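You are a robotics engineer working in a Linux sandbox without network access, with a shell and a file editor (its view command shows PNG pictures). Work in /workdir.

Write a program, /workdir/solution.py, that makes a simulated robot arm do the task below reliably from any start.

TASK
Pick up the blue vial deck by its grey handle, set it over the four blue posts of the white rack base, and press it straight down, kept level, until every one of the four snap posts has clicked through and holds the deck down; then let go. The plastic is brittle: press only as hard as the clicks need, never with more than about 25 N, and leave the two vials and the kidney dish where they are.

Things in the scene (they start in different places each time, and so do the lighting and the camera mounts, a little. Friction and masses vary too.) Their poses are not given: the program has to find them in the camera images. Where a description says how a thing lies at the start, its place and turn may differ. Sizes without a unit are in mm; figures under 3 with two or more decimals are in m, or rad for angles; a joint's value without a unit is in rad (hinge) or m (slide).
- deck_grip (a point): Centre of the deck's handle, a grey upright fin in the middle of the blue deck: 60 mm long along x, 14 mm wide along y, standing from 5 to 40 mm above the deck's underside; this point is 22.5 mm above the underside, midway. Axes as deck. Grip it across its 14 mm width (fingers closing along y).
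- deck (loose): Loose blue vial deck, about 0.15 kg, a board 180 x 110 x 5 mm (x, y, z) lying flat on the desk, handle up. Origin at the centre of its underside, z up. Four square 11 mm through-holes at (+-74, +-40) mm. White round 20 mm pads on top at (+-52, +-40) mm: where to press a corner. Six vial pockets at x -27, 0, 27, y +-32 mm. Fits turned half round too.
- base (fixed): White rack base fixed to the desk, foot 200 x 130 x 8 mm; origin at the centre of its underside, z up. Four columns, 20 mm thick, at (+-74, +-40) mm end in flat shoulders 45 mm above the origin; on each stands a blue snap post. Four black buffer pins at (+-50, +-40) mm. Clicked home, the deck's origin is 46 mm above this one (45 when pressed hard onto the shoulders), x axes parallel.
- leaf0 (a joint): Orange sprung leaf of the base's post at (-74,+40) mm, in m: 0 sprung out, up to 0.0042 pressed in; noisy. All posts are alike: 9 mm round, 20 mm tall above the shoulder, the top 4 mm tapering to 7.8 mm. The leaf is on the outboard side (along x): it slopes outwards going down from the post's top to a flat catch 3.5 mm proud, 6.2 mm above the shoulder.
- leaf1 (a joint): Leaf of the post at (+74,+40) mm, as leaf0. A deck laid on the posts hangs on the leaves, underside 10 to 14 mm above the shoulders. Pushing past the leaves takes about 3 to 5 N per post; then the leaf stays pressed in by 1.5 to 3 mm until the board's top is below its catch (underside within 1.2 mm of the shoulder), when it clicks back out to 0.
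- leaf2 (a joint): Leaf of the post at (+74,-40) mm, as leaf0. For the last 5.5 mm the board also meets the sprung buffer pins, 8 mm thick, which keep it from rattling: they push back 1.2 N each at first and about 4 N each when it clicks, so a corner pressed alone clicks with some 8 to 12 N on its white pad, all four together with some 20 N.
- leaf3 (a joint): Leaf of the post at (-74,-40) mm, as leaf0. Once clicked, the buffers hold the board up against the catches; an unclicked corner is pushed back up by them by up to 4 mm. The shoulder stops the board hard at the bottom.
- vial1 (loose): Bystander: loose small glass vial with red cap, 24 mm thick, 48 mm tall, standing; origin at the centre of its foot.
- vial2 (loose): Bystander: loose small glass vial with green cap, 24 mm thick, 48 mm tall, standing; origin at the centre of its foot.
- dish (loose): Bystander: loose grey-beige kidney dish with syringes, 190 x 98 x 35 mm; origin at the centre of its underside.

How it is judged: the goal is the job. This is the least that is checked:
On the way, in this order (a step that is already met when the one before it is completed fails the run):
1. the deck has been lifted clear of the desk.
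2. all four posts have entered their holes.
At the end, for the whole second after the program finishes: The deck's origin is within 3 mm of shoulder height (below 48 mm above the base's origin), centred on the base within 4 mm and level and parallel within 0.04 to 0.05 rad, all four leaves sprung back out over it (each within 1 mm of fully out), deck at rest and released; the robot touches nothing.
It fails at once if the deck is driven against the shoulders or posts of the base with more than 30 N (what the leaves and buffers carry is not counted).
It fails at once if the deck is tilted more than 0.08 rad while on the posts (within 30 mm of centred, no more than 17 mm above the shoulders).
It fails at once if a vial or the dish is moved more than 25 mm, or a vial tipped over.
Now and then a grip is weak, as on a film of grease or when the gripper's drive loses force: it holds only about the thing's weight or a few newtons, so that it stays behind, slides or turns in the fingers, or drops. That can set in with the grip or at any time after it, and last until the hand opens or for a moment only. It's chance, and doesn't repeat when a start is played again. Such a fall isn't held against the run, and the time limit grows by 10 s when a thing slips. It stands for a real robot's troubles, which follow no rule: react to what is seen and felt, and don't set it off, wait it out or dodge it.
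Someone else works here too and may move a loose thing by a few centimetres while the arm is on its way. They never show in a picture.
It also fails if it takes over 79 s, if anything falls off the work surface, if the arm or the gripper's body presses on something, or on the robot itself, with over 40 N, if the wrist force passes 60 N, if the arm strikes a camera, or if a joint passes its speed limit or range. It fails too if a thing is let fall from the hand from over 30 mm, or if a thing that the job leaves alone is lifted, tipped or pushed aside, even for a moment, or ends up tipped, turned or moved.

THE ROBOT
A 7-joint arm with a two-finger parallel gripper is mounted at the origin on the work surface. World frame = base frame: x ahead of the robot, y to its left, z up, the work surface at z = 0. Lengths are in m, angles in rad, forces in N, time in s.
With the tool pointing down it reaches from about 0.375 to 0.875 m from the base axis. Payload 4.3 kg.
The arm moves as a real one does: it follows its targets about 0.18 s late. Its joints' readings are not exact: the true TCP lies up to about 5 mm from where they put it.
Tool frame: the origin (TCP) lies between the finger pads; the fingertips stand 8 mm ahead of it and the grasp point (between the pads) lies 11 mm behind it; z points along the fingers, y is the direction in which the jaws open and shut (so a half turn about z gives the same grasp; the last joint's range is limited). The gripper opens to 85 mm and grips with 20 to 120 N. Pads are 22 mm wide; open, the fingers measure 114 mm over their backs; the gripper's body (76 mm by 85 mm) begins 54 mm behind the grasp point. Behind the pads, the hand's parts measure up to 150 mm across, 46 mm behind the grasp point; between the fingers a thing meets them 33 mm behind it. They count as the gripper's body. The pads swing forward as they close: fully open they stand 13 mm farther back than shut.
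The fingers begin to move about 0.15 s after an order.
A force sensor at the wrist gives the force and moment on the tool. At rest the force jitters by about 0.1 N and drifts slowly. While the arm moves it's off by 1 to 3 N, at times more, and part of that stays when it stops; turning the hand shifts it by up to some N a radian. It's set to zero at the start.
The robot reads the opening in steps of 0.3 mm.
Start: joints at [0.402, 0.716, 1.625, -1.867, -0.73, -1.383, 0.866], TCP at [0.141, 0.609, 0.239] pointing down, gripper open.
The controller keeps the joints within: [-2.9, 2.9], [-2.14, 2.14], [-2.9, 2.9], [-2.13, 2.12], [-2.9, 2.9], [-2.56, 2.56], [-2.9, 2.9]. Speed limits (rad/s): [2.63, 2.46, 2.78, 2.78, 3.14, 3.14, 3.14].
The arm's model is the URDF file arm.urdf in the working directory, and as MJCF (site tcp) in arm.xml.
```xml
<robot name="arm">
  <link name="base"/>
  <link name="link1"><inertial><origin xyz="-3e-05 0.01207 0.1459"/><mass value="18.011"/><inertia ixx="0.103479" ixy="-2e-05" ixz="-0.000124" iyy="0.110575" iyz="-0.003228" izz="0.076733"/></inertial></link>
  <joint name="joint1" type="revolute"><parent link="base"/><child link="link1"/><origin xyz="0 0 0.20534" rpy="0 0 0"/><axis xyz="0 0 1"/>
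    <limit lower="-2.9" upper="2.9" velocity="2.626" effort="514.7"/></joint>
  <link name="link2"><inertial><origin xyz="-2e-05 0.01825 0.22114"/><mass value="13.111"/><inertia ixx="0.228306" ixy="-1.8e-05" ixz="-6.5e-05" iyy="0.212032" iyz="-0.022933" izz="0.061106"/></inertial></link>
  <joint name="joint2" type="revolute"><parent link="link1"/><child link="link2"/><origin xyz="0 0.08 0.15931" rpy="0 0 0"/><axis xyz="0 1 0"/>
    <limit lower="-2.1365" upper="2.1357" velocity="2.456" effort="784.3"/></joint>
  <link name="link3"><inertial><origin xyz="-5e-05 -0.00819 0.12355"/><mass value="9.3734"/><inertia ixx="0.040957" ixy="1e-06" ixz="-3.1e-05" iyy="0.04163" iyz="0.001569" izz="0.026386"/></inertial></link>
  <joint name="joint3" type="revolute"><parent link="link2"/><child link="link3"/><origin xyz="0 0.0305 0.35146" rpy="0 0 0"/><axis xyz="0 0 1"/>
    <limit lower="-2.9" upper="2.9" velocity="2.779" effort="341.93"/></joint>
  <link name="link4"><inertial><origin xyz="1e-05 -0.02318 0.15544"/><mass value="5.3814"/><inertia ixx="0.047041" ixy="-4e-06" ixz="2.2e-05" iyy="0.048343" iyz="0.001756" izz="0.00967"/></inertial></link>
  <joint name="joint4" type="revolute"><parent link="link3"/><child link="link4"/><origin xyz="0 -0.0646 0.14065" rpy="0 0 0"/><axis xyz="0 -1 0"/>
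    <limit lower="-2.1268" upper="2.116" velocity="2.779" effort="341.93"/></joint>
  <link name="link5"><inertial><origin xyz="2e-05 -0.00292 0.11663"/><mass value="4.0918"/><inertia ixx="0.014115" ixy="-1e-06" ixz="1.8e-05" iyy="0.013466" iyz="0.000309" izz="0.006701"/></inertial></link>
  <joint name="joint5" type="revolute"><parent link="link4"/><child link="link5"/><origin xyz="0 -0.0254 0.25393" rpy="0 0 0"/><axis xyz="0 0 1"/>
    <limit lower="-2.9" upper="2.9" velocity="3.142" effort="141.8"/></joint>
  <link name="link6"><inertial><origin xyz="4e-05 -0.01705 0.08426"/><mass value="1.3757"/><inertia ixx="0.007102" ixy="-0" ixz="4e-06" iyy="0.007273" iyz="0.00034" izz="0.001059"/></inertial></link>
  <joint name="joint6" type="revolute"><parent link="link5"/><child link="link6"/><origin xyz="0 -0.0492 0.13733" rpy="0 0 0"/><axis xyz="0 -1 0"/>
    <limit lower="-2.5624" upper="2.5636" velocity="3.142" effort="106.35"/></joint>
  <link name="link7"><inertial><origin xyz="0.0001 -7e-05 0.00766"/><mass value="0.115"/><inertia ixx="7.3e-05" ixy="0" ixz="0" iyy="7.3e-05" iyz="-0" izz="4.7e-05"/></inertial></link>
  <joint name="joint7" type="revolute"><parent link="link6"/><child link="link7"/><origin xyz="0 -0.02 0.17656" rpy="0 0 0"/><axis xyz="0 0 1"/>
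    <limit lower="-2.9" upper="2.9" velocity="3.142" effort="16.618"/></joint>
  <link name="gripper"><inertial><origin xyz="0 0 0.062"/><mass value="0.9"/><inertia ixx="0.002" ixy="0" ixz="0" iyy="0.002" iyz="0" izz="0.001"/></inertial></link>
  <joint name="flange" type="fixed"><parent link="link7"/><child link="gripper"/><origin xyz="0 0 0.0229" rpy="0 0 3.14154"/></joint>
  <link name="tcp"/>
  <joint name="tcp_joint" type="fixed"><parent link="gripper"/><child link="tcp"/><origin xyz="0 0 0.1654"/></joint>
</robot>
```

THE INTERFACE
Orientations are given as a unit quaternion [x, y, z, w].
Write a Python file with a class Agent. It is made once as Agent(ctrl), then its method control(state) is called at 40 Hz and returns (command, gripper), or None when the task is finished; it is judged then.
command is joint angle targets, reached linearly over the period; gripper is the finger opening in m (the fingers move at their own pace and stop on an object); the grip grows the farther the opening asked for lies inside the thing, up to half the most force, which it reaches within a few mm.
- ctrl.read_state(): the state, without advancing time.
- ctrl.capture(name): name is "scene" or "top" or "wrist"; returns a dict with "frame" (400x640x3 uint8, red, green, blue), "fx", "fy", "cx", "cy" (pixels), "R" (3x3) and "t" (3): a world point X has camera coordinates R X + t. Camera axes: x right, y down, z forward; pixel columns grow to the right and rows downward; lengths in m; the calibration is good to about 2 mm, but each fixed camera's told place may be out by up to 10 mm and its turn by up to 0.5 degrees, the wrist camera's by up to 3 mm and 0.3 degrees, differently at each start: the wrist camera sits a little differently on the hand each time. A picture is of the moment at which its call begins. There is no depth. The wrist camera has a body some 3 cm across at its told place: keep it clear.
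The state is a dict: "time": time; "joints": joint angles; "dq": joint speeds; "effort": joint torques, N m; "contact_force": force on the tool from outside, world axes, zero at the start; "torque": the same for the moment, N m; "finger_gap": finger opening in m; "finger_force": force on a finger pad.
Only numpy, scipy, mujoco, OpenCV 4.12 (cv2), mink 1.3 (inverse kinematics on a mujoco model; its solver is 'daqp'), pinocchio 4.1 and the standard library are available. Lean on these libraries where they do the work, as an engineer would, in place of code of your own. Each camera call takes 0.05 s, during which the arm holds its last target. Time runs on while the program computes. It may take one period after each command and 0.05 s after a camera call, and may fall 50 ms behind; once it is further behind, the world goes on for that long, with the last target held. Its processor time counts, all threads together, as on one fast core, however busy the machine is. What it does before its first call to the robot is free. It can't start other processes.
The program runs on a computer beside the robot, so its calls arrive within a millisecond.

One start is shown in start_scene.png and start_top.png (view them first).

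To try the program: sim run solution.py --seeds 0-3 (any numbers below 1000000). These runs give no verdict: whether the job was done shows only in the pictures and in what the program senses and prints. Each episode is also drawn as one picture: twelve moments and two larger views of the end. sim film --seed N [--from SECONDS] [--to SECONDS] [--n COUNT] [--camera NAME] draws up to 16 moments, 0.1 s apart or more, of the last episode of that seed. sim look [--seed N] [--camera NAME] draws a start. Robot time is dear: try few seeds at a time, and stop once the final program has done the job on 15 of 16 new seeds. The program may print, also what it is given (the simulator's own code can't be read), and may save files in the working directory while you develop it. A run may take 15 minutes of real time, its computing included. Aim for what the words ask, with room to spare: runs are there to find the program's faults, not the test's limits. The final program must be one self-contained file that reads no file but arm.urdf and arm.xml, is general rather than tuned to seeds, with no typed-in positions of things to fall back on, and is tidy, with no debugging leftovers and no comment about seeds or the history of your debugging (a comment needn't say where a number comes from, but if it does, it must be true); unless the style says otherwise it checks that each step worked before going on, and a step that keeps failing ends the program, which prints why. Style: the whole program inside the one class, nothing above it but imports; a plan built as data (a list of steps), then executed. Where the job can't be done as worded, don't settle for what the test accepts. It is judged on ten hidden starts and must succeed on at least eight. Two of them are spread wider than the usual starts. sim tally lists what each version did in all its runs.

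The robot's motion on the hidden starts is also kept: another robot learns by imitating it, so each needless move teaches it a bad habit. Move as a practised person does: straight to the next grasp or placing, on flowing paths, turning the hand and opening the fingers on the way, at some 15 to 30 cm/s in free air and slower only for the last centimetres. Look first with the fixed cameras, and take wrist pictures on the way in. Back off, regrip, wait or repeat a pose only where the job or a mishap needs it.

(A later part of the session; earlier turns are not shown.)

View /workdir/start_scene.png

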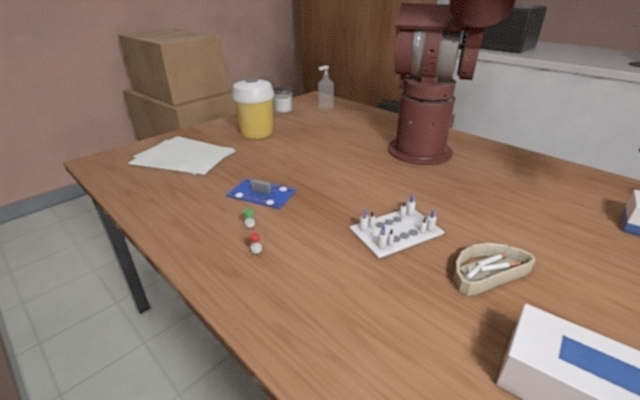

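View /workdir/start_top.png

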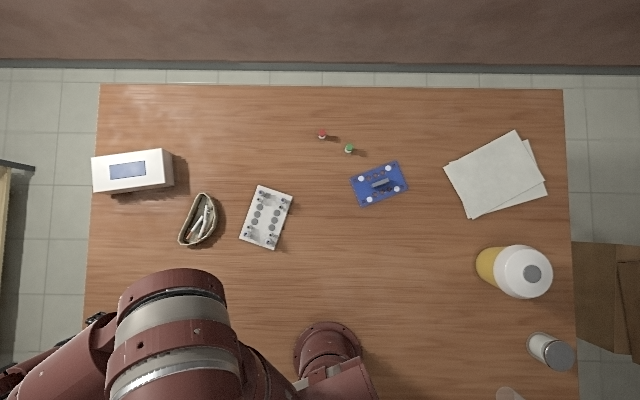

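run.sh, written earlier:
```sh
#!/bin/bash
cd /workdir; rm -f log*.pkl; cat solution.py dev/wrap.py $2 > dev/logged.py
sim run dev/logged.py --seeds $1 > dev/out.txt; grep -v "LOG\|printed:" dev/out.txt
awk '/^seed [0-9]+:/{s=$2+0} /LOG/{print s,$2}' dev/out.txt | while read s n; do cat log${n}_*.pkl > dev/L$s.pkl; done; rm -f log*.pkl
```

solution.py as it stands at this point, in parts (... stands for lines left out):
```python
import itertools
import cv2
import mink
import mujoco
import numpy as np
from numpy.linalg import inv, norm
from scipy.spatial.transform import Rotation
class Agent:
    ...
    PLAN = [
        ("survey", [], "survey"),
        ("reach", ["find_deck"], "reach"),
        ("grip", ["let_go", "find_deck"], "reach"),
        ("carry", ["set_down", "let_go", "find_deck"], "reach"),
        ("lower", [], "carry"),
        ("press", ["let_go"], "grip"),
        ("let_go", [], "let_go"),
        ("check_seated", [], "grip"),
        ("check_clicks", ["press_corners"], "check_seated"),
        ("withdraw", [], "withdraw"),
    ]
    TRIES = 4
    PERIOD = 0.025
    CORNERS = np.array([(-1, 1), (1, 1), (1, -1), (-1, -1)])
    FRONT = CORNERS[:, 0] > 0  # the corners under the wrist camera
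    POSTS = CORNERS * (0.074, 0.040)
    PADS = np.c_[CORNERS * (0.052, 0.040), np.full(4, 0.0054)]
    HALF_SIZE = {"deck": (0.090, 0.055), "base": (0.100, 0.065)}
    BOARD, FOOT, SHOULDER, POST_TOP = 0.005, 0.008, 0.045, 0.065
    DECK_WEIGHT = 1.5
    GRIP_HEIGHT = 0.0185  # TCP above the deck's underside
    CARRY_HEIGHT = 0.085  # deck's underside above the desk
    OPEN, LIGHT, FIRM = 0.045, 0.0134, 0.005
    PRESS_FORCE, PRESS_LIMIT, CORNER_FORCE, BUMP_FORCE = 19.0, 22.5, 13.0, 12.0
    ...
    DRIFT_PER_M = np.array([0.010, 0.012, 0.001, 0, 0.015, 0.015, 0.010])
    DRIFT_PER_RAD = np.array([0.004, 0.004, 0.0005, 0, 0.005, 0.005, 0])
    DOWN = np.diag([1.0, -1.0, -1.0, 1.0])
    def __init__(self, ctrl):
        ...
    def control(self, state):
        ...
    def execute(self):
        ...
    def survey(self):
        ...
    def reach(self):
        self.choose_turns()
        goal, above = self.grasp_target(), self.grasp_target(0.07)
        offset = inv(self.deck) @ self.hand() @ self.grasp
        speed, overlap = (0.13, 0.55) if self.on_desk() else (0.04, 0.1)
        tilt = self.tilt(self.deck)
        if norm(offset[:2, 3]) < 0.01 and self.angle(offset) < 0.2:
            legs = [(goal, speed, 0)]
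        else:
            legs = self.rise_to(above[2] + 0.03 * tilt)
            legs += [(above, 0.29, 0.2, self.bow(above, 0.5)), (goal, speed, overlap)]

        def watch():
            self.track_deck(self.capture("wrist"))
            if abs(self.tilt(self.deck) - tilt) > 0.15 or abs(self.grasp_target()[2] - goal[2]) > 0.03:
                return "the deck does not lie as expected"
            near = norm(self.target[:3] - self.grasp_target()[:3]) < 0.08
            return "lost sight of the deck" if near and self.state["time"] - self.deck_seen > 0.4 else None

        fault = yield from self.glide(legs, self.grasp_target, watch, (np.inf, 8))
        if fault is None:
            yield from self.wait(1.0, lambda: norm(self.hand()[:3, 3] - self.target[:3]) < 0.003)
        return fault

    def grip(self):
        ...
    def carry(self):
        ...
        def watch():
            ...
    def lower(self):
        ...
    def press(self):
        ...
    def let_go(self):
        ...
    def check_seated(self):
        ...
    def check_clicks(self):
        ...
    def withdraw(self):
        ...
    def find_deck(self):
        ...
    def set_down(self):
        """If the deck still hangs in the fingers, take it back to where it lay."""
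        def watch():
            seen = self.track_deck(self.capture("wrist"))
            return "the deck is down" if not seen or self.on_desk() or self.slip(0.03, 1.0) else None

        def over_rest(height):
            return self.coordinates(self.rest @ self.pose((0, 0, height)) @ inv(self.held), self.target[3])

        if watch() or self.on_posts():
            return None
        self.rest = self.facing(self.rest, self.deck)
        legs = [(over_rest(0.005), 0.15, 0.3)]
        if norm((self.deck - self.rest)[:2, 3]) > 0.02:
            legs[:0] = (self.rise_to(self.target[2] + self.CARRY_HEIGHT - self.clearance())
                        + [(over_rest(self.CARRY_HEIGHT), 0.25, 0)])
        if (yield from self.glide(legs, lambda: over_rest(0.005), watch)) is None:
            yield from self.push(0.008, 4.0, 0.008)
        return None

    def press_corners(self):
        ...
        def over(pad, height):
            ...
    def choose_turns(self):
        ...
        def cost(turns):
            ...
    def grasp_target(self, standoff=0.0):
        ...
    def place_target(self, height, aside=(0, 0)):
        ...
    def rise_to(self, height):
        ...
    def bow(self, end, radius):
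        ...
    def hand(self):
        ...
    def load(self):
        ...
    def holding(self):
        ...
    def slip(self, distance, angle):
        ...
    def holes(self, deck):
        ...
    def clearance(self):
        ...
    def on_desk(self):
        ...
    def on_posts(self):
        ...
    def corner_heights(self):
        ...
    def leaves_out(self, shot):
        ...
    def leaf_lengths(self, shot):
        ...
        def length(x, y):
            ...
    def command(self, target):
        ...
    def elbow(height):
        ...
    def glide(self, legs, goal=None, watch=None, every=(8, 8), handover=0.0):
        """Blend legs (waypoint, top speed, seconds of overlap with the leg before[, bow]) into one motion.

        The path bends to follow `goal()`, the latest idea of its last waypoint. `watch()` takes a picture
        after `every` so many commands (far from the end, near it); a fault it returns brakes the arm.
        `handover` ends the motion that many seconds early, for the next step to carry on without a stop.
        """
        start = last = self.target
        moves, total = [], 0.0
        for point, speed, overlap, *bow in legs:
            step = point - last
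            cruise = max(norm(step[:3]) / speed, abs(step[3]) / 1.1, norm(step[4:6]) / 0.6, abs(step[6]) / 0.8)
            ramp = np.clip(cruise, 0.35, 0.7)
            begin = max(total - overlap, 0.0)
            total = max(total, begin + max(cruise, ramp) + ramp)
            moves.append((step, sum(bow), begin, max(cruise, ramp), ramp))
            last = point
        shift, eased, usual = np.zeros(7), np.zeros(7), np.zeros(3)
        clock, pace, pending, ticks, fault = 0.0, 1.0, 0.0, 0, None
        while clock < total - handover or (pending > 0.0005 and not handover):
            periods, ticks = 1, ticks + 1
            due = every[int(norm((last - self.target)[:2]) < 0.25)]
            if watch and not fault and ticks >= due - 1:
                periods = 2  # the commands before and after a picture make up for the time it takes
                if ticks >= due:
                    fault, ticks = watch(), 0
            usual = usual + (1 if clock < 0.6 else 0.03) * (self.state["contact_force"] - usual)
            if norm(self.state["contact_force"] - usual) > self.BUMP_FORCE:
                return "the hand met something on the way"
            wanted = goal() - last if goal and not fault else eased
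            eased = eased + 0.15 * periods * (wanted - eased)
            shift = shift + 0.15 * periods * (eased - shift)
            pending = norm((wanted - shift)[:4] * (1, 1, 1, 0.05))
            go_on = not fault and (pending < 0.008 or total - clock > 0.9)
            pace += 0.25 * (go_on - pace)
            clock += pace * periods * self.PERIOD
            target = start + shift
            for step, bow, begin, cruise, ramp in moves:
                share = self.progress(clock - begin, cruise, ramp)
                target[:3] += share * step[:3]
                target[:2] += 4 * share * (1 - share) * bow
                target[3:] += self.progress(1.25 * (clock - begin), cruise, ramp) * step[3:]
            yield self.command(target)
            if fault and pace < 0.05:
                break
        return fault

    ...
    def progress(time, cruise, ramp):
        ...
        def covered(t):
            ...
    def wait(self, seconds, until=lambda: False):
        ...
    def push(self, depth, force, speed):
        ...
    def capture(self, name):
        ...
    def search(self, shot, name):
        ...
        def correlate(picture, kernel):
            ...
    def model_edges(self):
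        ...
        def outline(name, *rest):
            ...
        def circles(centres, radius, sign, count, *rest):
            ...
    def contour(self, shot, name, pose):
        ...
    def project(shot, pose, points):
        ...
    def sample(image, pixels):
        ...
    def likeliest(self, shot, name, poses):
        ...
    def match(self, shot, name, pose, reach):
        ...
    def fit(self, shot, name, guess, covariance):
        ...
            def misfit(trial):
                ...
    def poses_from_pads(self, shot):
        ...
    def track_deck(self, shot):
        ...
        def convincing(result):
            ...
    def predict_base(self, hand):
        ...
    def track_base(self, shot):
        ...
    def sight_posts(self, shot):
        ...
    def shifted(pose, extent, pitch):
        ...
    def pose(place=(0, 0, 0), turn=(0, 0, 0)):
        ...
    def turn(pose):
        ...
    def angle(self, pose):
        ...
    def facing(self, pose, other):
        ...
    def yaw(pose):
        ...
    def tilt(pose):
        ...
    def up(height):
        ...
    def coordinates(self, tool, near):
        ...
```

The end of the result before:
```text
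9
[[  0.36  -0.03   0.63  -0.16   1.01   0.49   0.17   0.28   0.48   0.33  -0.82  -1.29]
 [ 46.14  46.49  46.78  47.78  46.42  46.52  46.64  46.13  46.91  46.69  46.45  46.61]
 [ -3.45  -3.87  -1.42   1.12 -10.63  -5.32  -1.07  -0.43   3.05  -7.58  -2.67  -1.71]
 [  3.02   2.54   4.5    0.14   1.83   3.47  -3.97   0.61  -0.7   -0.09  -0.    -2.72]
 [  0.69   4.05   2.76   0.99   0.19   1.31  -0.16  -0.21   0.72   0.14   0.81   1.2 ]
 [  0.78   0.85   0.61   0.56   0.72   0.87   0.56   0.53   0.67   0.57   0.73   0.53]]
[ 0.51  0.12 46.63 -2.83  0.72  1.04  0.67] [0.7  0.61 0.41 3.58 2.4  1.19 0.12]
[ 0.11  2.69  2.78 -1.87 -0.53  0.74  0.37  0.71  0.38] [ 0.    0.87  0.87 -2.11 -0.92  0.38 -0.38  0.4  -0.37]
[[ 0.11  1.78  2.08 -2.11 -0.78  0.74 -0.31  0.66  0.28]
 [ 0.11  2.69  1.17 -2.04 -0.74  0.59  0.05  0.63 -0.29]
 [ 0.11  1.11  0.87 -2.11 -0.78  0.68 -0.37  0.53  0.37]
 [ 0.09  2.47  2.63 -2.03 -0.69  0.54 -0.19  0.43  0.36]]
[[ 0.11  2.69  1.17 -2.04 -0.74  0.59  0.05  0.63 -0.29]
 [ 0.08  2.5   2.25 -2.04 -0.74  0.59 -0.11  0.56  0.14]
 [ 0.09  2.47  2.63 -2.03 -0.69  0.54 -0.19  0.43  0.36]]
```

```bash
cd /workdir; sed -i 's#abs(step\[3\]) / 1.1,#abs(step[3]) / 0.95,#' solution.py; cat > dev/inj_e.py <<'E'
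    _t=None
    def inject(s,r,step):
        if s._t is None and step=='carry' and np.linalg.norm(s.hand()[:2,3]-s.base[:2,3])<0.2:
            s._t=1;s.gripped=s.gripped@s.pose((0,0,.012));print('INJECT')
        return r
E
dev/run.sh 20 dev/inj_e.py; python3 dev/sum.py 20; awk 'length>120' solution.py; python3 -m pyflakes solution.py; sed -n '1,60p;335,500p' solution.py
```

```text
seed 20: ran (29.27 s, 0.14 s of it while the program computed)
  peaks (forces smoothed over 0.04 s; joint_speed as a share of its limit): {'wrist_N': 31.27, 'joint_speed': 0.53}; upsets: ['deck was moved 26 mm at 3.2 s']
    INJECT
    8.1 s, carry: the deck has slipped in the fingers
    Pressed with 19.6 N.
    The corners sprang back by [1.3 1.3 1.1 1.2] mm.
    The deck is clicked home.
    END 26.6 skew -6.4
    TRUTH leaf_lengths front [4.5 4.1] rear True [4.7 4.8] holes [0.78 0.17 1.6 ] [1.5 1.8 1.7 1.4]
seed 20 drawn, picture: /workdir/pics/film_25_20.png
1 run
20 survey@0.0(0) reach@0.2(1) grip@5.2(1) carry@5.7(0) set_down@8.1(1) let_go@11.9(43) reach@12.2(0) grip@12.9(0) carry@13.5(-0) lower@17.1(-1) press@19.3(18) let_go@25.3(18) check_seated@25.6(-0) check_clicks@25.8(-0) withdraw@25.9(1) @26.6(1)
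            yield self.command(self.target - self.up(speed * np.interp(share, [0.1, 0.4, 1], [1, 0.4, 0.2]) * self.PERIOD))
import itertools

import cv2
import mink
import mujoco
import numpy as np
from numpy.linalg import inv, norm
from scipy.spatial.transform import Rotation


class Agent:
    """Snaps the vial deck onto the rack base.

    A fixed camera finds both parts roughly. On the way, the wrist camera fits their contours: the deck
    on the desk, the deck in the hand and the base. As one camera measures both the held deck and the
    base, the errors of its mount and of the arm largely cancel. The press is governed by force.

    Poses are 4x4 matrices. A target is (x, y, z, yaw, lean about x, lean about y, joint 3's offset from `elbow`).
    Each step is a generator of commands that returns None, or the reason why it failed.
    """

    # Step, the steps that put things right if it fails, the step to go on with after them.
    PLAN = [
        ("survey", [], "survey"),
        ("reach", ["find_deck"], "reach"),
        ("grip", ["let_go", "find_deck"], "reach"),
        ("carry", ["set_down", "let_go", "find_deck"], "reach"),
        ("lower", [], "carry"),
        ("press", ["let_go"], "grip"),
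        ("let_go", [], "let_go"),
        ("check_seated", [], "grip"),
        ("check_clicks", ["press_corners"], "check_seated"),
        ("withdraw", [], "withdraw"),
    ]
    TRIES = 4

    PERIOD = 0.025
    CORNERS = np.array([(-1, 1), (1, 1), (1, -1), (-1, -1)])
    FRONT = CORNERS[:, 0] > 0  # the corners under the wrist camera
    POSTS = CORNERS * (0.074, 0.040)
    PADS = np.c_[CORNERS * (0.052, 0.040), np.full(4, 0.0054)]
    HALF_SIZE = {"deck": (0.090, 0.055), "base": (0.100, 0.065)}
    BOARD, FOOT, SHOULDER, POST_TOP = 0.005, 0.008, 0.045, 0.065
    DECK_WEIGHT = 1.5
    GRIP_HEIGHT = 0.0185  # TCP above the deck's underside
    CARRY_HEIGHT = 0.085  # deck's underside above the desk
    OPEN, LIGHT, FIRM = 0.045, 0.0134, 0.005
    PRESS_FORCE, PRESS_LIMIT, CORNER_FORCE, BUMP_FORCE = 19.0, 22.5, 13.0, 12.0
    # Of the base's x, y, z, roll, pitch, yaw and the camera's skew, as the hand travels and turns.
    DRIFT_PER_M = np.array([0.010, 0.012, 0.001, 0, 0.015, 0.015, 0.010])
    DRIFT_PER_RAD = np.array([0.004, 0.004, 0.0005, 0, 0.005, 0.005, 0])
    DOWN = np.diag([1.0, -1.0, -1.0, 1.0])

    def __init__(self, ctrl):
        cv2.setNumThreads(1)
        self.ctrl = ctrl
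        model = mujoco.MjModel.from_xml_path("arm.xml")
        self.planned = mink.Configuration(model)
        self.sensed = mink.Configuration(model)
        self.limits = [mink.ConfigurationLimit(model, min_distance_from_limits=0.02)]
        return (yield from self.glide([(self.grasp_target(0.04), 0.2, 0)]))

    # ---- targets

    def choose_turns(self):
        """Of the half-turned equivalents of deck and base, take the pair the wrist reaches best."""
        bearing = [np.arctan2(part[1, 3], part[0, 3]) for part in (self.deck, self.base)]
        travel = self.base[:2, 3] - self.deck[:2, 3]
        yaws = np.array([self.yaw(self.deck), self.yaw(self.base)])

        def cost(turns):
            grasp, place = yaws + np.pi * np.array(turns)
            out_of_range = np.abs(np.array([grasp, place]) - bearing + 0.35).max() > 2.55
            base_hidden = travel @ (np.cos(place), np.sin(place)) < -0.7 * max(norm(travel), 0.15)
            return 0.5 * abs(grasp - self.target[3]) + abs(place - grasp) + 100 * out_of_range + 2 * base_hidden

        turns = min(itertools.product(range(-2, 3), repeat=2), key=cost)
        self.grasp_yaw, self.place_yaw = yaws + np.pi * np.array(turns)
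        self.deck = self.deck @ self.pose(turn=(0, 0, np.pi * turns[0]))
        self.base = self.base @ self.pose(turn=(0, 0, np.pi * turns[1]))

    def grasp_target(self, standoff=0.0):
        deck = self.deck
        if self.tilt(deck) < 0.1:
            deck = self.pose(deck[:3, 3], (0, 0, self.yaw(deck)))
        return self.coordinates(deck @ self.pose((0, 0, standoff)) @ inv(self.grasp), self.grasp_yaw)

    def place_target(self, height, aside=(0, 0)):
        """The hand's target for the deck at a height over the base. The pads square the deck about
        its long axis better than the camera can measure, so the hand is not rolled."""
        roll = self.turn(self.DOWN @ self.held)[0]
        tool = self.base @ self.pose((*aside, height), (roll, 0, 0)) @ inv(self.held)
        return self.coordinates(tool, self.place_yaw)

    def rise_to(self, height):
        """The leg straight up to a height, if the hand is below it."""
        return [(self.target + self.up(height - self.target[2]), 0.2, 0)] if height > self.target[2] else []

    def bow(self, end, radius):
        """Sideways offset that keeps the middle of a leg a radius clear of the robot's axis."""
        middle = (self.target[:2] + end[:2]) / 2
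        radius = min(radius, (norm(self.target[:2]) + norm(end[:2])) / 2)
        return middle * max(radius / norm(middle) - 1, 0)

    # ---- what is seen and felt

    def hand(self):
        self.sensed.update(self.state["joints"])
        return self.sensed.get_transform_frame_to_world("tcp", "site").as_matrix()

    def load(self):
        return self.state["contact_force"] - self.unloaded

    def holding(self):
        return 0.011 < self.state["finger_gap"] < 0.017

    def slip(self, distance, angle):
        if not self.holding() or self.state["time"] - self.deck_seen > 1.0:
            return "the deck has left the fingers"
        moved = inv(self.gripped) @ self.held
        if norm(moved[:3, 3]) > distance or self.angle(moved) > angle:
            return "the deck has slipped in the fingers"
        return None

    def holes(self, deck):
        """Where the deck's holes are from the centres of their posts' shoulders."""
        relative = inv(self.base) @ deck
        return self.POSTS @ relative[:3, :2].T + relative[:3, 3] - np.c_[self.POSTS, np.full(4, self.SHOULDER)]

    def clearance(self):
        """Height of the deck's lowest corner."""
        return self.deck[2, 3] - abs(self.deck[2, :2]) @ self.HALF_SIZE["deck"]

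    def on_desk(self):
        return self.deck[2, 3] < 0.010 and self.tilt(self.deck) < 0.08

    def on_posts(self):
        holes = self.holes(self.deck)
        return abs(holes[:, :2]).max() < 0.004 and holes[:, 2].max() < 0.018

    def corner_heights(self):
        """Heights of the deck's corners above the shoulders, averaged over a few pictures."""
        heights = []
        for _ in range(3):
            yield self.command(self.target)
            if self.track_deck(self.capture("wrist")):
                heights.append(self.holes(self.deck)[:, 2])
        return np.mean(heights, axis=0) if heights else None

    def leaves_out(self, shot):
        """A leaf that has clicked shows about 4 mm of its length, one that is pressed in about 2 mm."""
        return self.leaf_lengths(shot) > 0.003

    def leaf_lengths(self, shot):
        """How much orange shows between each front post's blue top and the blue board beyond it."""
        pitch = 0.0001
        outward = np.arange(0.001, 0.013, pitch)
        height = np.interp(outward, [0.004, 0.008], [0.019, self.BOARD])

        def length(x, y):
            strip = np.c_[x + outward, np.full_like(outward, y), height]
            excess, blue = self.sample(shot["layers"], self.project(shot, self.deck, strip)[None])[0].T
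            blueness = excess / (blue + 0.02)
            return pitch * (blueness < 0.45 * blueness[-10:].mean()).sum()

        return np.array([max(length(x, y + aside) for aside in (-0.001, 0, 0.001)) for x, y in self.POSTS[self.FRONT]])

    # ---- motion

    def command(self, target):
        self.target = target
        tool = self.pose(target[:3], (*target[4:6], 0)) @ self.pose(turn=(0, 0, target[3])) @ self.DOWN
        self.hand_task.set_target(mink.SE3.from_matrix(tool))
        self.elbow_task.set_target(np.full(7, self.elbow(target[2]) + target[6]))
        for _ in range(2):
            rate = mink.solve_ik(self.planned, [self.hand_task, self.elbow_task], self.PERIOD, "daqp", 1e-7,
                                 limits=self.limits)
            self.planned.integrate_inplace(rate / max(1.0, np.abs(rate).max() / 2.0), self.PERIOD)
        return self.planned.q, self.opening

    @staticmethod
    def elbow(height):
        """Joint 3's angle. It leaves joint 4 room over the whole reach, and it changes with the hand's
        height so that every joint keeps turning in a slow descent: one that stops sticks."""
        return np.interp(height, [0.02, 0.11], [-0.55, -0.33])

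    def glide(self, legs, goal=None, watch=None, every=(8, 8), handover=0.0):
        """Blend legs (waypoint, top speed, seconds of overlap with the leg before[, bow]) into one motion.

        The path bends to follow `goal()`, the latest idea of its last waypoint. `watch()` takes a picture
        after `every` so many commands (far from the end, near it); a fault it returns brakes the arm.
        `handover` ends the motion that many seconds early, for the next step to carry on without a stop.
        """
        start = last = self.target
        moves, total = [], 0.0
        for point, speed, overlap, *bow in legs:
            step = point - last
            cruise = max(norm(step[:3]) / speed, abs(step[3]) / 0.95, norm(step[4:6]) / 0.6, abs(step[6]) / 0.8)
            ramp = np.clip(cruise, 0.35, 0.7)
            begin = max(total - overlap, 0.0)
            total = max(total, begin + max(cruise, ramp) + ramp)
            moves.append((step, sum(bow), begin, max(cruise, ramp), ramp))
            last = point
        shift, eased, usual = np.zeros(7), np.zeros(7), np.zeros(3)
        clock, pace, pending, ticks, fault = 0.0, 1.0, 0.0, 0, None
        while clock < total - handover or (pending > 0.0005 and not handover):
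            periods, ticks = 1, ticks + 1
            due = every[int(norm((last - self.target)[:2]) < 0.25)]
            if watch and not fault and ticks >= due - 1:
                periods = 2  # the commands before and after a picture make up for the time it takes
                if ticks >= due:
                    fault, ticks = watch(), 0
            usual = usual + (1 if clock < 0.6 else 0.03) * (self.state["contact_force"] - usual)
            if norm(self.state["contact_force"] - usual) > self.BUMP_FORCE:
                return "the hand met something on the way"
            wanted = goal() - last if goal and not fault else eased
            eased = eased + 0.15 * periods * (wanted - eased)
            shift = shift + 0.15 * periods * (eased - shift)
            pending = norm((wanted - shift)[:4] * (1, 1, 1, 0.05))
            go_on = not fault and (pending < 0.008 or total - clock > 0.9)
            pace += 0.25 * (go_on - pace)
            clock += pace * periods * self.PERIOD
            target = start + shift
            for step, bow, begin, cruise, ramp in moves:
                share = self.progress(clock - begin, cruise, ramp)
                target[:3] += share * step[:3]
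```

```bash
cd /workdir; python3 - <<'E'
exec(open('dev/ed.py').read())
s=s.replace("over_rest(0.005)","over_rest(0.003)");rep("self.push(0.008, 4.0, 0.008)","self.push(0.004, 2.0, 0.002)")
rep('''            yield self.command(self.target - self.up(speed * np.interp(share, [0.1, 0.4, 1], [1, 0.4, 0.2]) * self.PERIOD))''','''            pace = np.interp(share, [0.1, 0.4, 1], [1, 0.4, 0.2])
            yield self.command(self.target - self.up(pace * speed * self.PERIOD))''')
save()
E
dev/run.sh 20 dev/inj_e.py; python3 dev/sum.py 20; sim run solution.py --seeds 100-103
```

```text
seed 20: ran (31.68 s, 0.13 s of it while the program computed)
  peaks (forces smoothed over 0.04 s; joint_speed as a share of its limit): {'wrist_N': 19.25, 'joint_speed': 0.53}; upsets: ['deck was moved 26 mm at 3.2 s']
    INJECT
    8.1 s, carry: the deck has slipped in the fingers
    21.7 s, press: the fingers slide on the handle
    Pressed with 20.0 N.
    The corners sprang back by [1.2 1.3 1.3 1.2] mm.
    The deck is clicked home.
    END 29.0 skew -6.6
    TRUTH leaf_lengths front [4.8 4.5] rear True [4.5 4.8] holes [-0.46  0.28  1.45] [1.3 1.4 1.7 1.5]
seed 20 drawn, picture: /workdir/pics/film_26_20.png
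1 run
20 survey@0.0(0) reach@0.2(1) grip@5.2(1) carry@5.7(0) set_down@8.1(0) let_go@12.9(2) reach@13.2(0) grip@13.9(0) carry@14.5(0) lower@18.1(-1) press@20.3(3) let_go@21.7(6) grip@22.1(0) press@22.7(19) let_go@27.7(19) check_seated@28.0(0) check_clicks@28.2(0) withdraw@28.3(1) @29.0(1)
seed 100: ran (19.7 s, 0.15 s of it while the program computed)
  peaks (forces smoothed over 0.04 s; joint_speed as a share of its limit): {'wrist_N': 18.06, 'joint_speed': 0.39}
  printed:
    Pressed with 19.6 N.
    The corners sprang back by [1.1 1.2 1.1 1.1] mm.
    The deck is clicked home.
seed 101: ran (19.12 s, 0.15 s of it while the program computed)
  peaks (forces smoothed over 0.04 s; joint_speed as a share of its limit): {'wrist_N': 18.78, 'joint_speed': 0.29}
  printed:
    Pressed with 20.2 N.
    The corners sprang back by [1.5 1.5 1.2 1.3] mm.
    The deck is clicked home.
seed 102: ran (19.13 s, 0.16 s of it while the program computed)
  peaks (forces smoothed over 0.04 s; joint_speed as a share of its limit): {'wrist_N': 19.85, 'joint_speed': 0.37}; upsets: ['deck was moved 26 mm at 2.3 s']
  printed:
    Pressed with 20.8 N.
    The corners sprang back by [1.3 1.5 1.3 1.1] mm.
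    The deck is clicked home.
seed 103: ran (20.82 s, 0.12 s of it while the program computed)
  peaks (forces smoothed over 0.04 s; joint_speed as a share of its limit): {'wrist_N': 18.2, 'joint_speed': 0.54}; upsets: ['deck was moved 18 mm at 3.3 s']
  printed:
    4.0 s, reach: lost sight of the deck
    Pressed with 19.6 N.
    The corners sprang back by [1.3 0.8 0.9 1.4] mm.
    The deck is clicked home.
seed 100 drawn, picture: /workdir/pics/film_30_100.png
seed 101 drawn, picture: /workdir/pics/film_30_101.png
seed 102 drawn, picture: /workdir/pics/film_30_102.png
seed 103 drawn, picture: /workdir/pics/film_30_103.png
4 run
```

```bash
cd /workdir; python3 dev/L.py 20 4 9 | awk '$2>19.5 && $2<23.2 {print $2,$3,$(NF-1),$NF}' | tr '\n' ';'; f=$(sim film --seed 103 --from 3.0 --to 5.2 --n 12 --camera wrist | awk '{print $2}'); cp $f b.png
```

View /workdir/b.png

```text
19.73 lower 13.6 26.9;20.13 lower 13.6 26.9;20.48 press 13.6 26.9;20.73 press 13.6 26.9;20.98 press 13.6 26.9;21.23 press 13.6 27.3;21.48 press 13.6 26.9;21.73 let_go 13.6 26.9;22.08 grip 33.8 0.0;22.66 press 14.0 8.0;22.88 press 13.0 59.9;23.13 press 13.0 61.0;
```

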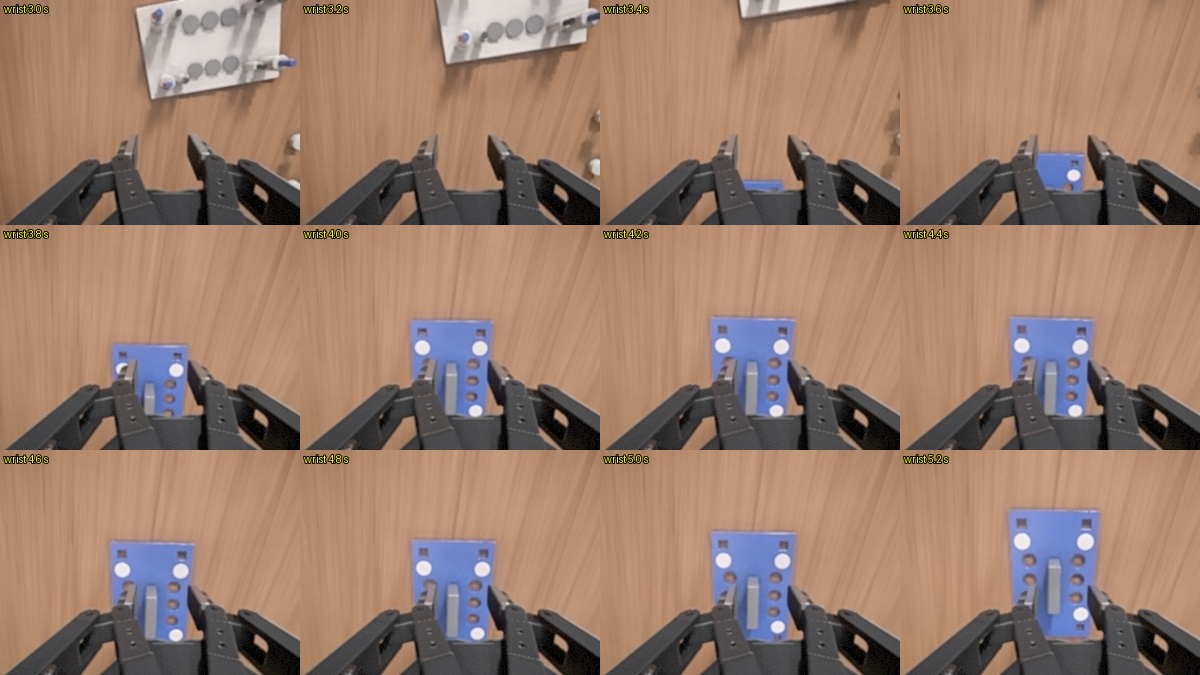

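```bash
cd /workdir; python3 - <<'E'
exec(open('dev/ed.py').read())
rep('''        speed, overlap = (0.13, 0.55) if self.on_desk() else (0.04, 0.1)
''','''        # With the camera trailing, the gripper hides the deck until late, so the descent starts later.
        trailing = offset[0, 3] / norm(offset[:3, 3])
        speed, overlap = (0.13, np.interp(trailing, [0.2, 0.6], [0.55, 0.25])) if self.on_desk() else (0.04, 0.1)
''')
rep("self.grasp_target()[:3]) < 0.08","self.grasp_target()[:3]) < 0.068")
save()
E
md5sum solution.py; sim run solution.py --seeds 103-107 | grep -v printed
```

```text
b94b4778a23439168007b7bfb1c582ab  solution.py
seed 103: ran (20.28 s, 0.16 s of it while the program computed)
  peaks (forces smoothed over 0.04 s; joint_speed as a share of its limit): {'wrist_N': 18.36, 'joint_speed': 0.54}; upsets: ['deck was moved 18 mm at 3.3 s']
    Pressed with 19.6 N.
    The corners sprang back by [1.3 0.8 0.9 1.4] mm.
    The deck is clicked home.
seed 104: ran (18.2 s, 0.15 s of it while the program computed)
  peaks (forces smoothed over 0.04 s; joint_speed as a share of its limit): {'wrist_N': 19.13, 'joint_speed': 0.37}
    Pressed with 19.9 N.
    The corners sprang back by [1.  1.3 1.4 1.1] mm.
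    The deck is clicked home.
seed 105: ran (18.22 s, 0.14 s of it while the program computed)
  peaks (forces smoothed over 0.04 s; joint_speed as a share of its limit): {'wrist_N': 19.02, 'joint_speed': 0.37}; upsets: ['deck was moved 29 mm at 2.6 s']
    Pressed with 19.9 N.
    The corners sprang back by [1.1 1.3 1.4 1.2] mm.
    The deck is clicked home.
seed 106: ran (20.38 s, 0.13 s of it while the program computed)
  peaks (forces smoothed over 0.04 s; joint_speed as a share of its limit): {'wrist_N': 18.26, 'joint_speed': 0.49}
    Pressed with 19.7 N.
    The corners sprang back by [1.3 1.2 1.2 1.3] mm.
    The deck is clicked home.
seed 107: ran (19.02 s, 0.15 s of it while the program computed)
  peaks (forces smoothed over 0.04 s; joint_speed as a share of its limit): {'wrist_N': 18.58, 'joint_speed': 0.38}
    Pressed with 20.1 N.
    The corners sprang back by [0.9 1.3 1.4 1. ] mm.
    The deck is clicked home.
seed 103 drawn, picture: /workdir/pics/film_35_103.png
seed 104 drawn, picture: /workdir/pics/film_35_104.png
seed 105 drawn, picture: /workdir/pics/film_35_105.png
seed 106 drawn, picture: /workdir/pics/film_35_106.png
seed 107 drawn, picture: /workdir/pics/film_35_107.png
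5 run
```

```bash
cd /workdir; md5sum solution.py; sim run solution.py --seeds 108-113 | grep -v printed
```

```text
b94b4778a23439168007b7bfb1c582ab  solution.py
seed 108: ran (18.17 s, 0.14 s of it while the program computed)
  peaks (forces smoothed over 0.04 s; joint_speed as a share of its limit): {'wrist_N': 22.73, 'joint_speed': 0.4}; upsets: ['deck was moved 27 mm at 2.4 s']
    Pressed with 23.4 N.
    The corners sprang back by [1.4 1.4 1.3 1.3] mm.
    The deck is clicked home.
seed 109: ran (18.24 s, 0.14 s of it while the program computed)
  peaks (forces smoothed over 0.04 s; joint_speed as a share of its limit): {'wrist_N': 18.79, 'joint_speed': 0.3}
    Pressed with 20.1 N.
    The corners sprang back by [1.2 1.4 1.2 0.9] mm.
    The deck is clicked home.
seed 110: ran (19.56 s, 0.13 s of it while the program computed)
  peaks (forces smoothed over 0.04 s; joint_speed as a share of its limit): {'wrist_N': 20.51, 'joint_speed': 0.26}
    Pressed with 21.1 N.
    The corners sprang back by [1.2 1.3 1.3 1.2] mm.
    The deck is clicked home.
seed 111: ran (19.94 s, 0.14 s of it while the program computed)
  peaks (forces smoothed over 0.04 s; joint_speed as a share of its limit): {'wrist_N': 19.56, 'joint_speed': 0.43}
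    Pressed with 19.7 N.
    The corners sprang back by [1.1 1.4 1.2 1. ] mm.
    The deck is clicked home.
seed 112: ran (18.42 s, 0.14 s of it while the program computed)
  peaks (forces smoothed over 0.04 s; joint_speed as a share of its limit): {'wrist_N': 18.88, 'joint_speed': 0.37}
    Pressed with 20.1 N.
    The corners sprang back by [1.1 1.3 1.2 1.1] mm.
    The deck is clicked home.
seed 113: ran (18.55 s, 0.15 s of it while the program computed)
  peaks (forces smoothed over 0.04 s; joint_speed as a share of its limit): {'wrist_N': 19.26, 'joint_speed': 0.37}
    Pressed with 19.8 N.
    The corners sprang back by [1.  1.2 1.3 1.1] mm.
    The deck is clicked home.
seed 108 drawn, picture: /workdir/pics/film_41_108.png
seed 109 drawn, picture: /workdir/pics/film_41_109.png
seed 110 drawn, picture: /workdir/pics/film_41_110.png
seed 111 drawn, picture: /workdir/pics/film_41_111.png
seed 112 drawn, picture: /workdir/pics/film_41_112.png
seed 113 drawn, picture: /workdir/pics/film_41_113.png
6 run
```

```bash
cd /workdir; sim run solution.py --seeds 114-119 | grep -v "printed\|drawn"; python3 - <<'E'
import cv2,glob,numpy as np
W=[];T=[]
for s in range(104,120):
    im=cv2.imread(glob.glob(f'pics/film_*_{s}.png')[0]);a=cv2.resize(im[725:855,215:430],(480,290),interpolation=cv2.INTER_CUBIC);cv2.putText(a,str(s),(5,25),0,.8,(255,255,255),2)
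    b=np.hstack([im[45:195,50:290],im[495:645,950:1190]]);W.append(np.vstack([a,b]))
cv2.imwrite('b.png',np.vstack([np.hstack(W[i:i+4]) for i in range(0,16,4)]))
E
sim tally | tail -30
```

View /workdir/b.png

```text
seed 114: ran (21.05 s, 0.15 s of it while the program computed)
  peaks (forces smoothed over 0.04 s; joint_speed as a share of its limit): {'wrist_N': 21.58, 'joint_speed': 0.33}
    13.0 s, press: the fingers slide on the handle
    Pressed with 20.3 N.
    The corners sprang back by [1.4 0.8 0.8 1.4] mm.
    The deck is clicked home.
seed 115: ran (19.22 s, 0.14 s of it while the program computed)
  peaks (forces smoothed over 0.04 s; joint_speed as a share of its limit): {'wrist_N': 18.92, 'joint_speed': 0.51}
    Pressed with 20.0 N.
    The corners sprang back by [1.2 1.3 1.3 1.2] mm.
    The deck is clicked home.
seed 116: ran (18.52 s, 0.15 s of it while the program computed)
  peaks (forces smoothed over 0.04 s; joint_speed as a share of its limit): {'wrist_N': 19.03, 'joint_speed': 0.37}
    Pressed with 19.7 N.
    The corners sprang back by [1.1 1.2 1.3 1.2] mm.
    The deck is clicked home.
seed 117: ran (18.35 s, 0.15 s of it while the program computed)
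  peaks (forces smoothed over 0.04 s; joint_speed as a share of its limit): {'wrist_N': 19.64, 'joint_speed': 0.37}; upsets: ['deck was moved 29 mm at 2.3 s']
    Pressed with 20.0 N.
    The corners sprang back by [1.2 1.4 1.3 1.1] mm.
    The deck is clicked home.
seed 118: ran (19.62 s, 0.14 s of it while the program computed)
  peaks (forces smoothed over 0.04 s; joint_speed as a share of its limit): {'wrist_N': 18.91, 'joint_speed': 0.27}; upsets: ['deck was moved 15 mm at 3.3 s']
    Pressed with 20.1 N.
    The corners sprang back by [0.9 1.3 1.2 0.9] mm.
    The deck is clicked home.
seed 119: ran (18.38 s, 0.13 s of it while the program computed)
  peaks (forces smoothed over 0.04 s; joint_speed as a share of its limit): {'wrist_N': 17.87, 'joint_speed': 0.36}; upsets: ['deck was moved 27 mm at 2.6 s']
    Pressed with 19.5 N.
    The corners sprang back by [1.2 1.2 1.3 1.3] mm.
    The deck is clicked home.
6 run
versions 1-5: 10 runs
version 6, dev/logged.py: 4 runs, on seeds 9-12; peak wrist force 33 N, highest fall 0 mm, largest shift of a thing to be left alone 0 mm
version 7, dev/logged.py: 4 runs, on seeds 11,13-15; peak wrist force 29 N, highest fall 0 mm, largest shift of a thing to be left alone 0 mm
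version 8, dev/logged.py: 1 runs, on seeds 16; peak wrist force 18 N, highest fall 0 mm, largest shift of a thing to be left alone 0 mm
version 9, dev/logged.py: 1 runs, on seeds 17; peak wrist force 20 N, highest fall 66 mm, largest shift of a thing to be left alone 0 mm
version 10, dev/logged.py: 1 runs, on seeds 18; peak wrist force 77 N, highest fall 3 mm, largest shift of a thing to be left alone 0 mm
version 11, dev/logged.py: 1 runs, on seeds 19; peak wrist force 23 N, highest fall 0 mm, largest shift of a thing to be left alone 0 mm
version 12, dev/logged.py: 1 runs, on seeds 18; peak wrist force 18 N, highest fall 9 mm, largest shift of a thing to be left alone 0 mm
version 13, dev/logged.py: 1 runs, on seeds 19; peak wrist force 20 N, highest fall 1 mm, largest shift of a thing to be left alone 0 mm
version 14, dev/logged.py: 1 runs, on seeds 20; peak wrist force 31 N, highest fall 0 mm, largest shift of a thing to be left alone 0 mm
version 15, dev/logged.py: 1 runs, on seeds 20; peak wrist force 19 N, highest fall 0 mm, largest shift of a thing to be left alone 0 mm
version 16, solution.py: 4 runs, on seeds 100-103; peak wrist force 20 N, highest fall 0 mm, largest shift of a thing to be left alone 0 mm
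version 17, solution.py as it stands: 17 runs, on seeds 103-119; peak wrist force 23 N, highest fall 0 mm, largest shift of a thing to be left alone 0 mm
```

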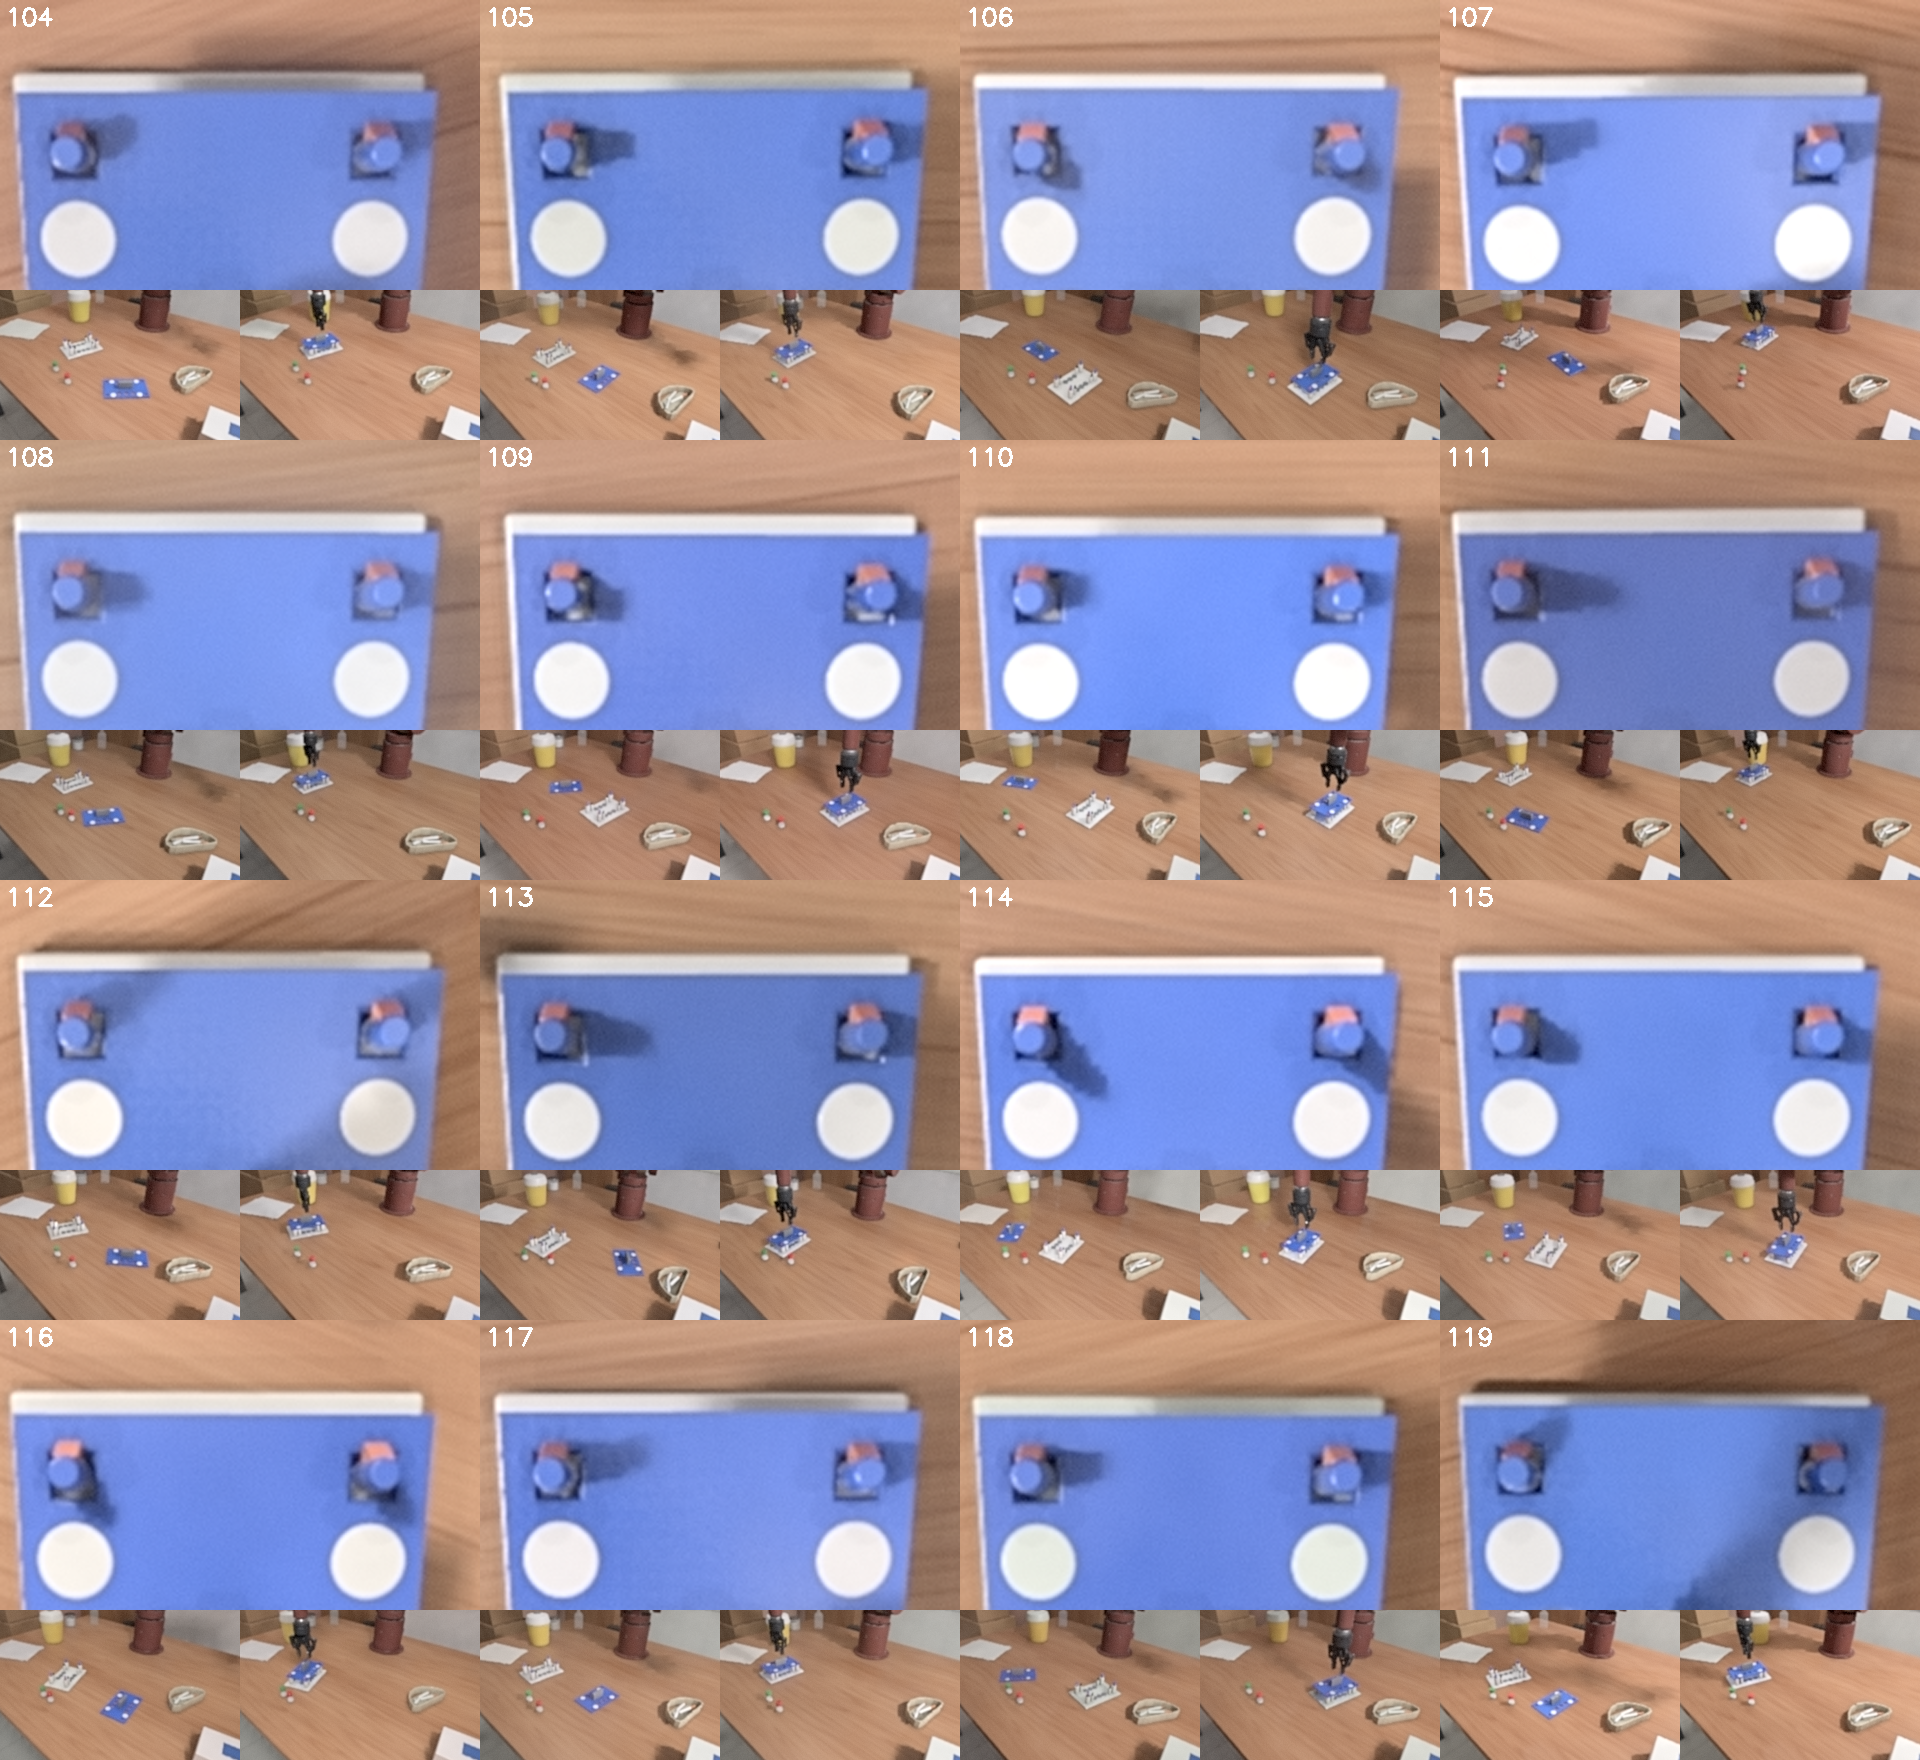

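```bash
cd /workdir; md5sum solution.py; grep -n -i "seed\|debug\|pickle\|open(\|TODO\|V0\|\.TH" solution.py; grep -n "^[a-zA-Z]" solution.py; grep -n "print(" solution.py; rm -f dev/*.pkl a.png b.png; rm -rf __pycache__; ls
```

```text
b94b4778a23439168007b7bfb1c582ab  solution.py
1:import itertools
3:import cv2
4:import mink
5:import mujoco
6:import numpy as np
7:from numpy.linalg import inv, norm
8:from scipy.spatial.transform import Rotation
11:class Agent:
96:            print(f"{self.state['time']:.1f} s, {name}: {fault}")
99:                print(f"Giving up: {name} failed {self.TRIES} times.")
104:                    print(f"Giving up: {remedy}: {fault}.")
107:        print("The deck is clicked home.")
251:        print(f"Pressed with {max(load, self.load()[2]):.1f} N.")
270:            print("The corners sprang back by", np.round(1000 * (heights - self.deepest), 1), "mm.")
arm.urdf
arm.xml
dev
pics
solution.py
start_scene.png
start_top.png
```

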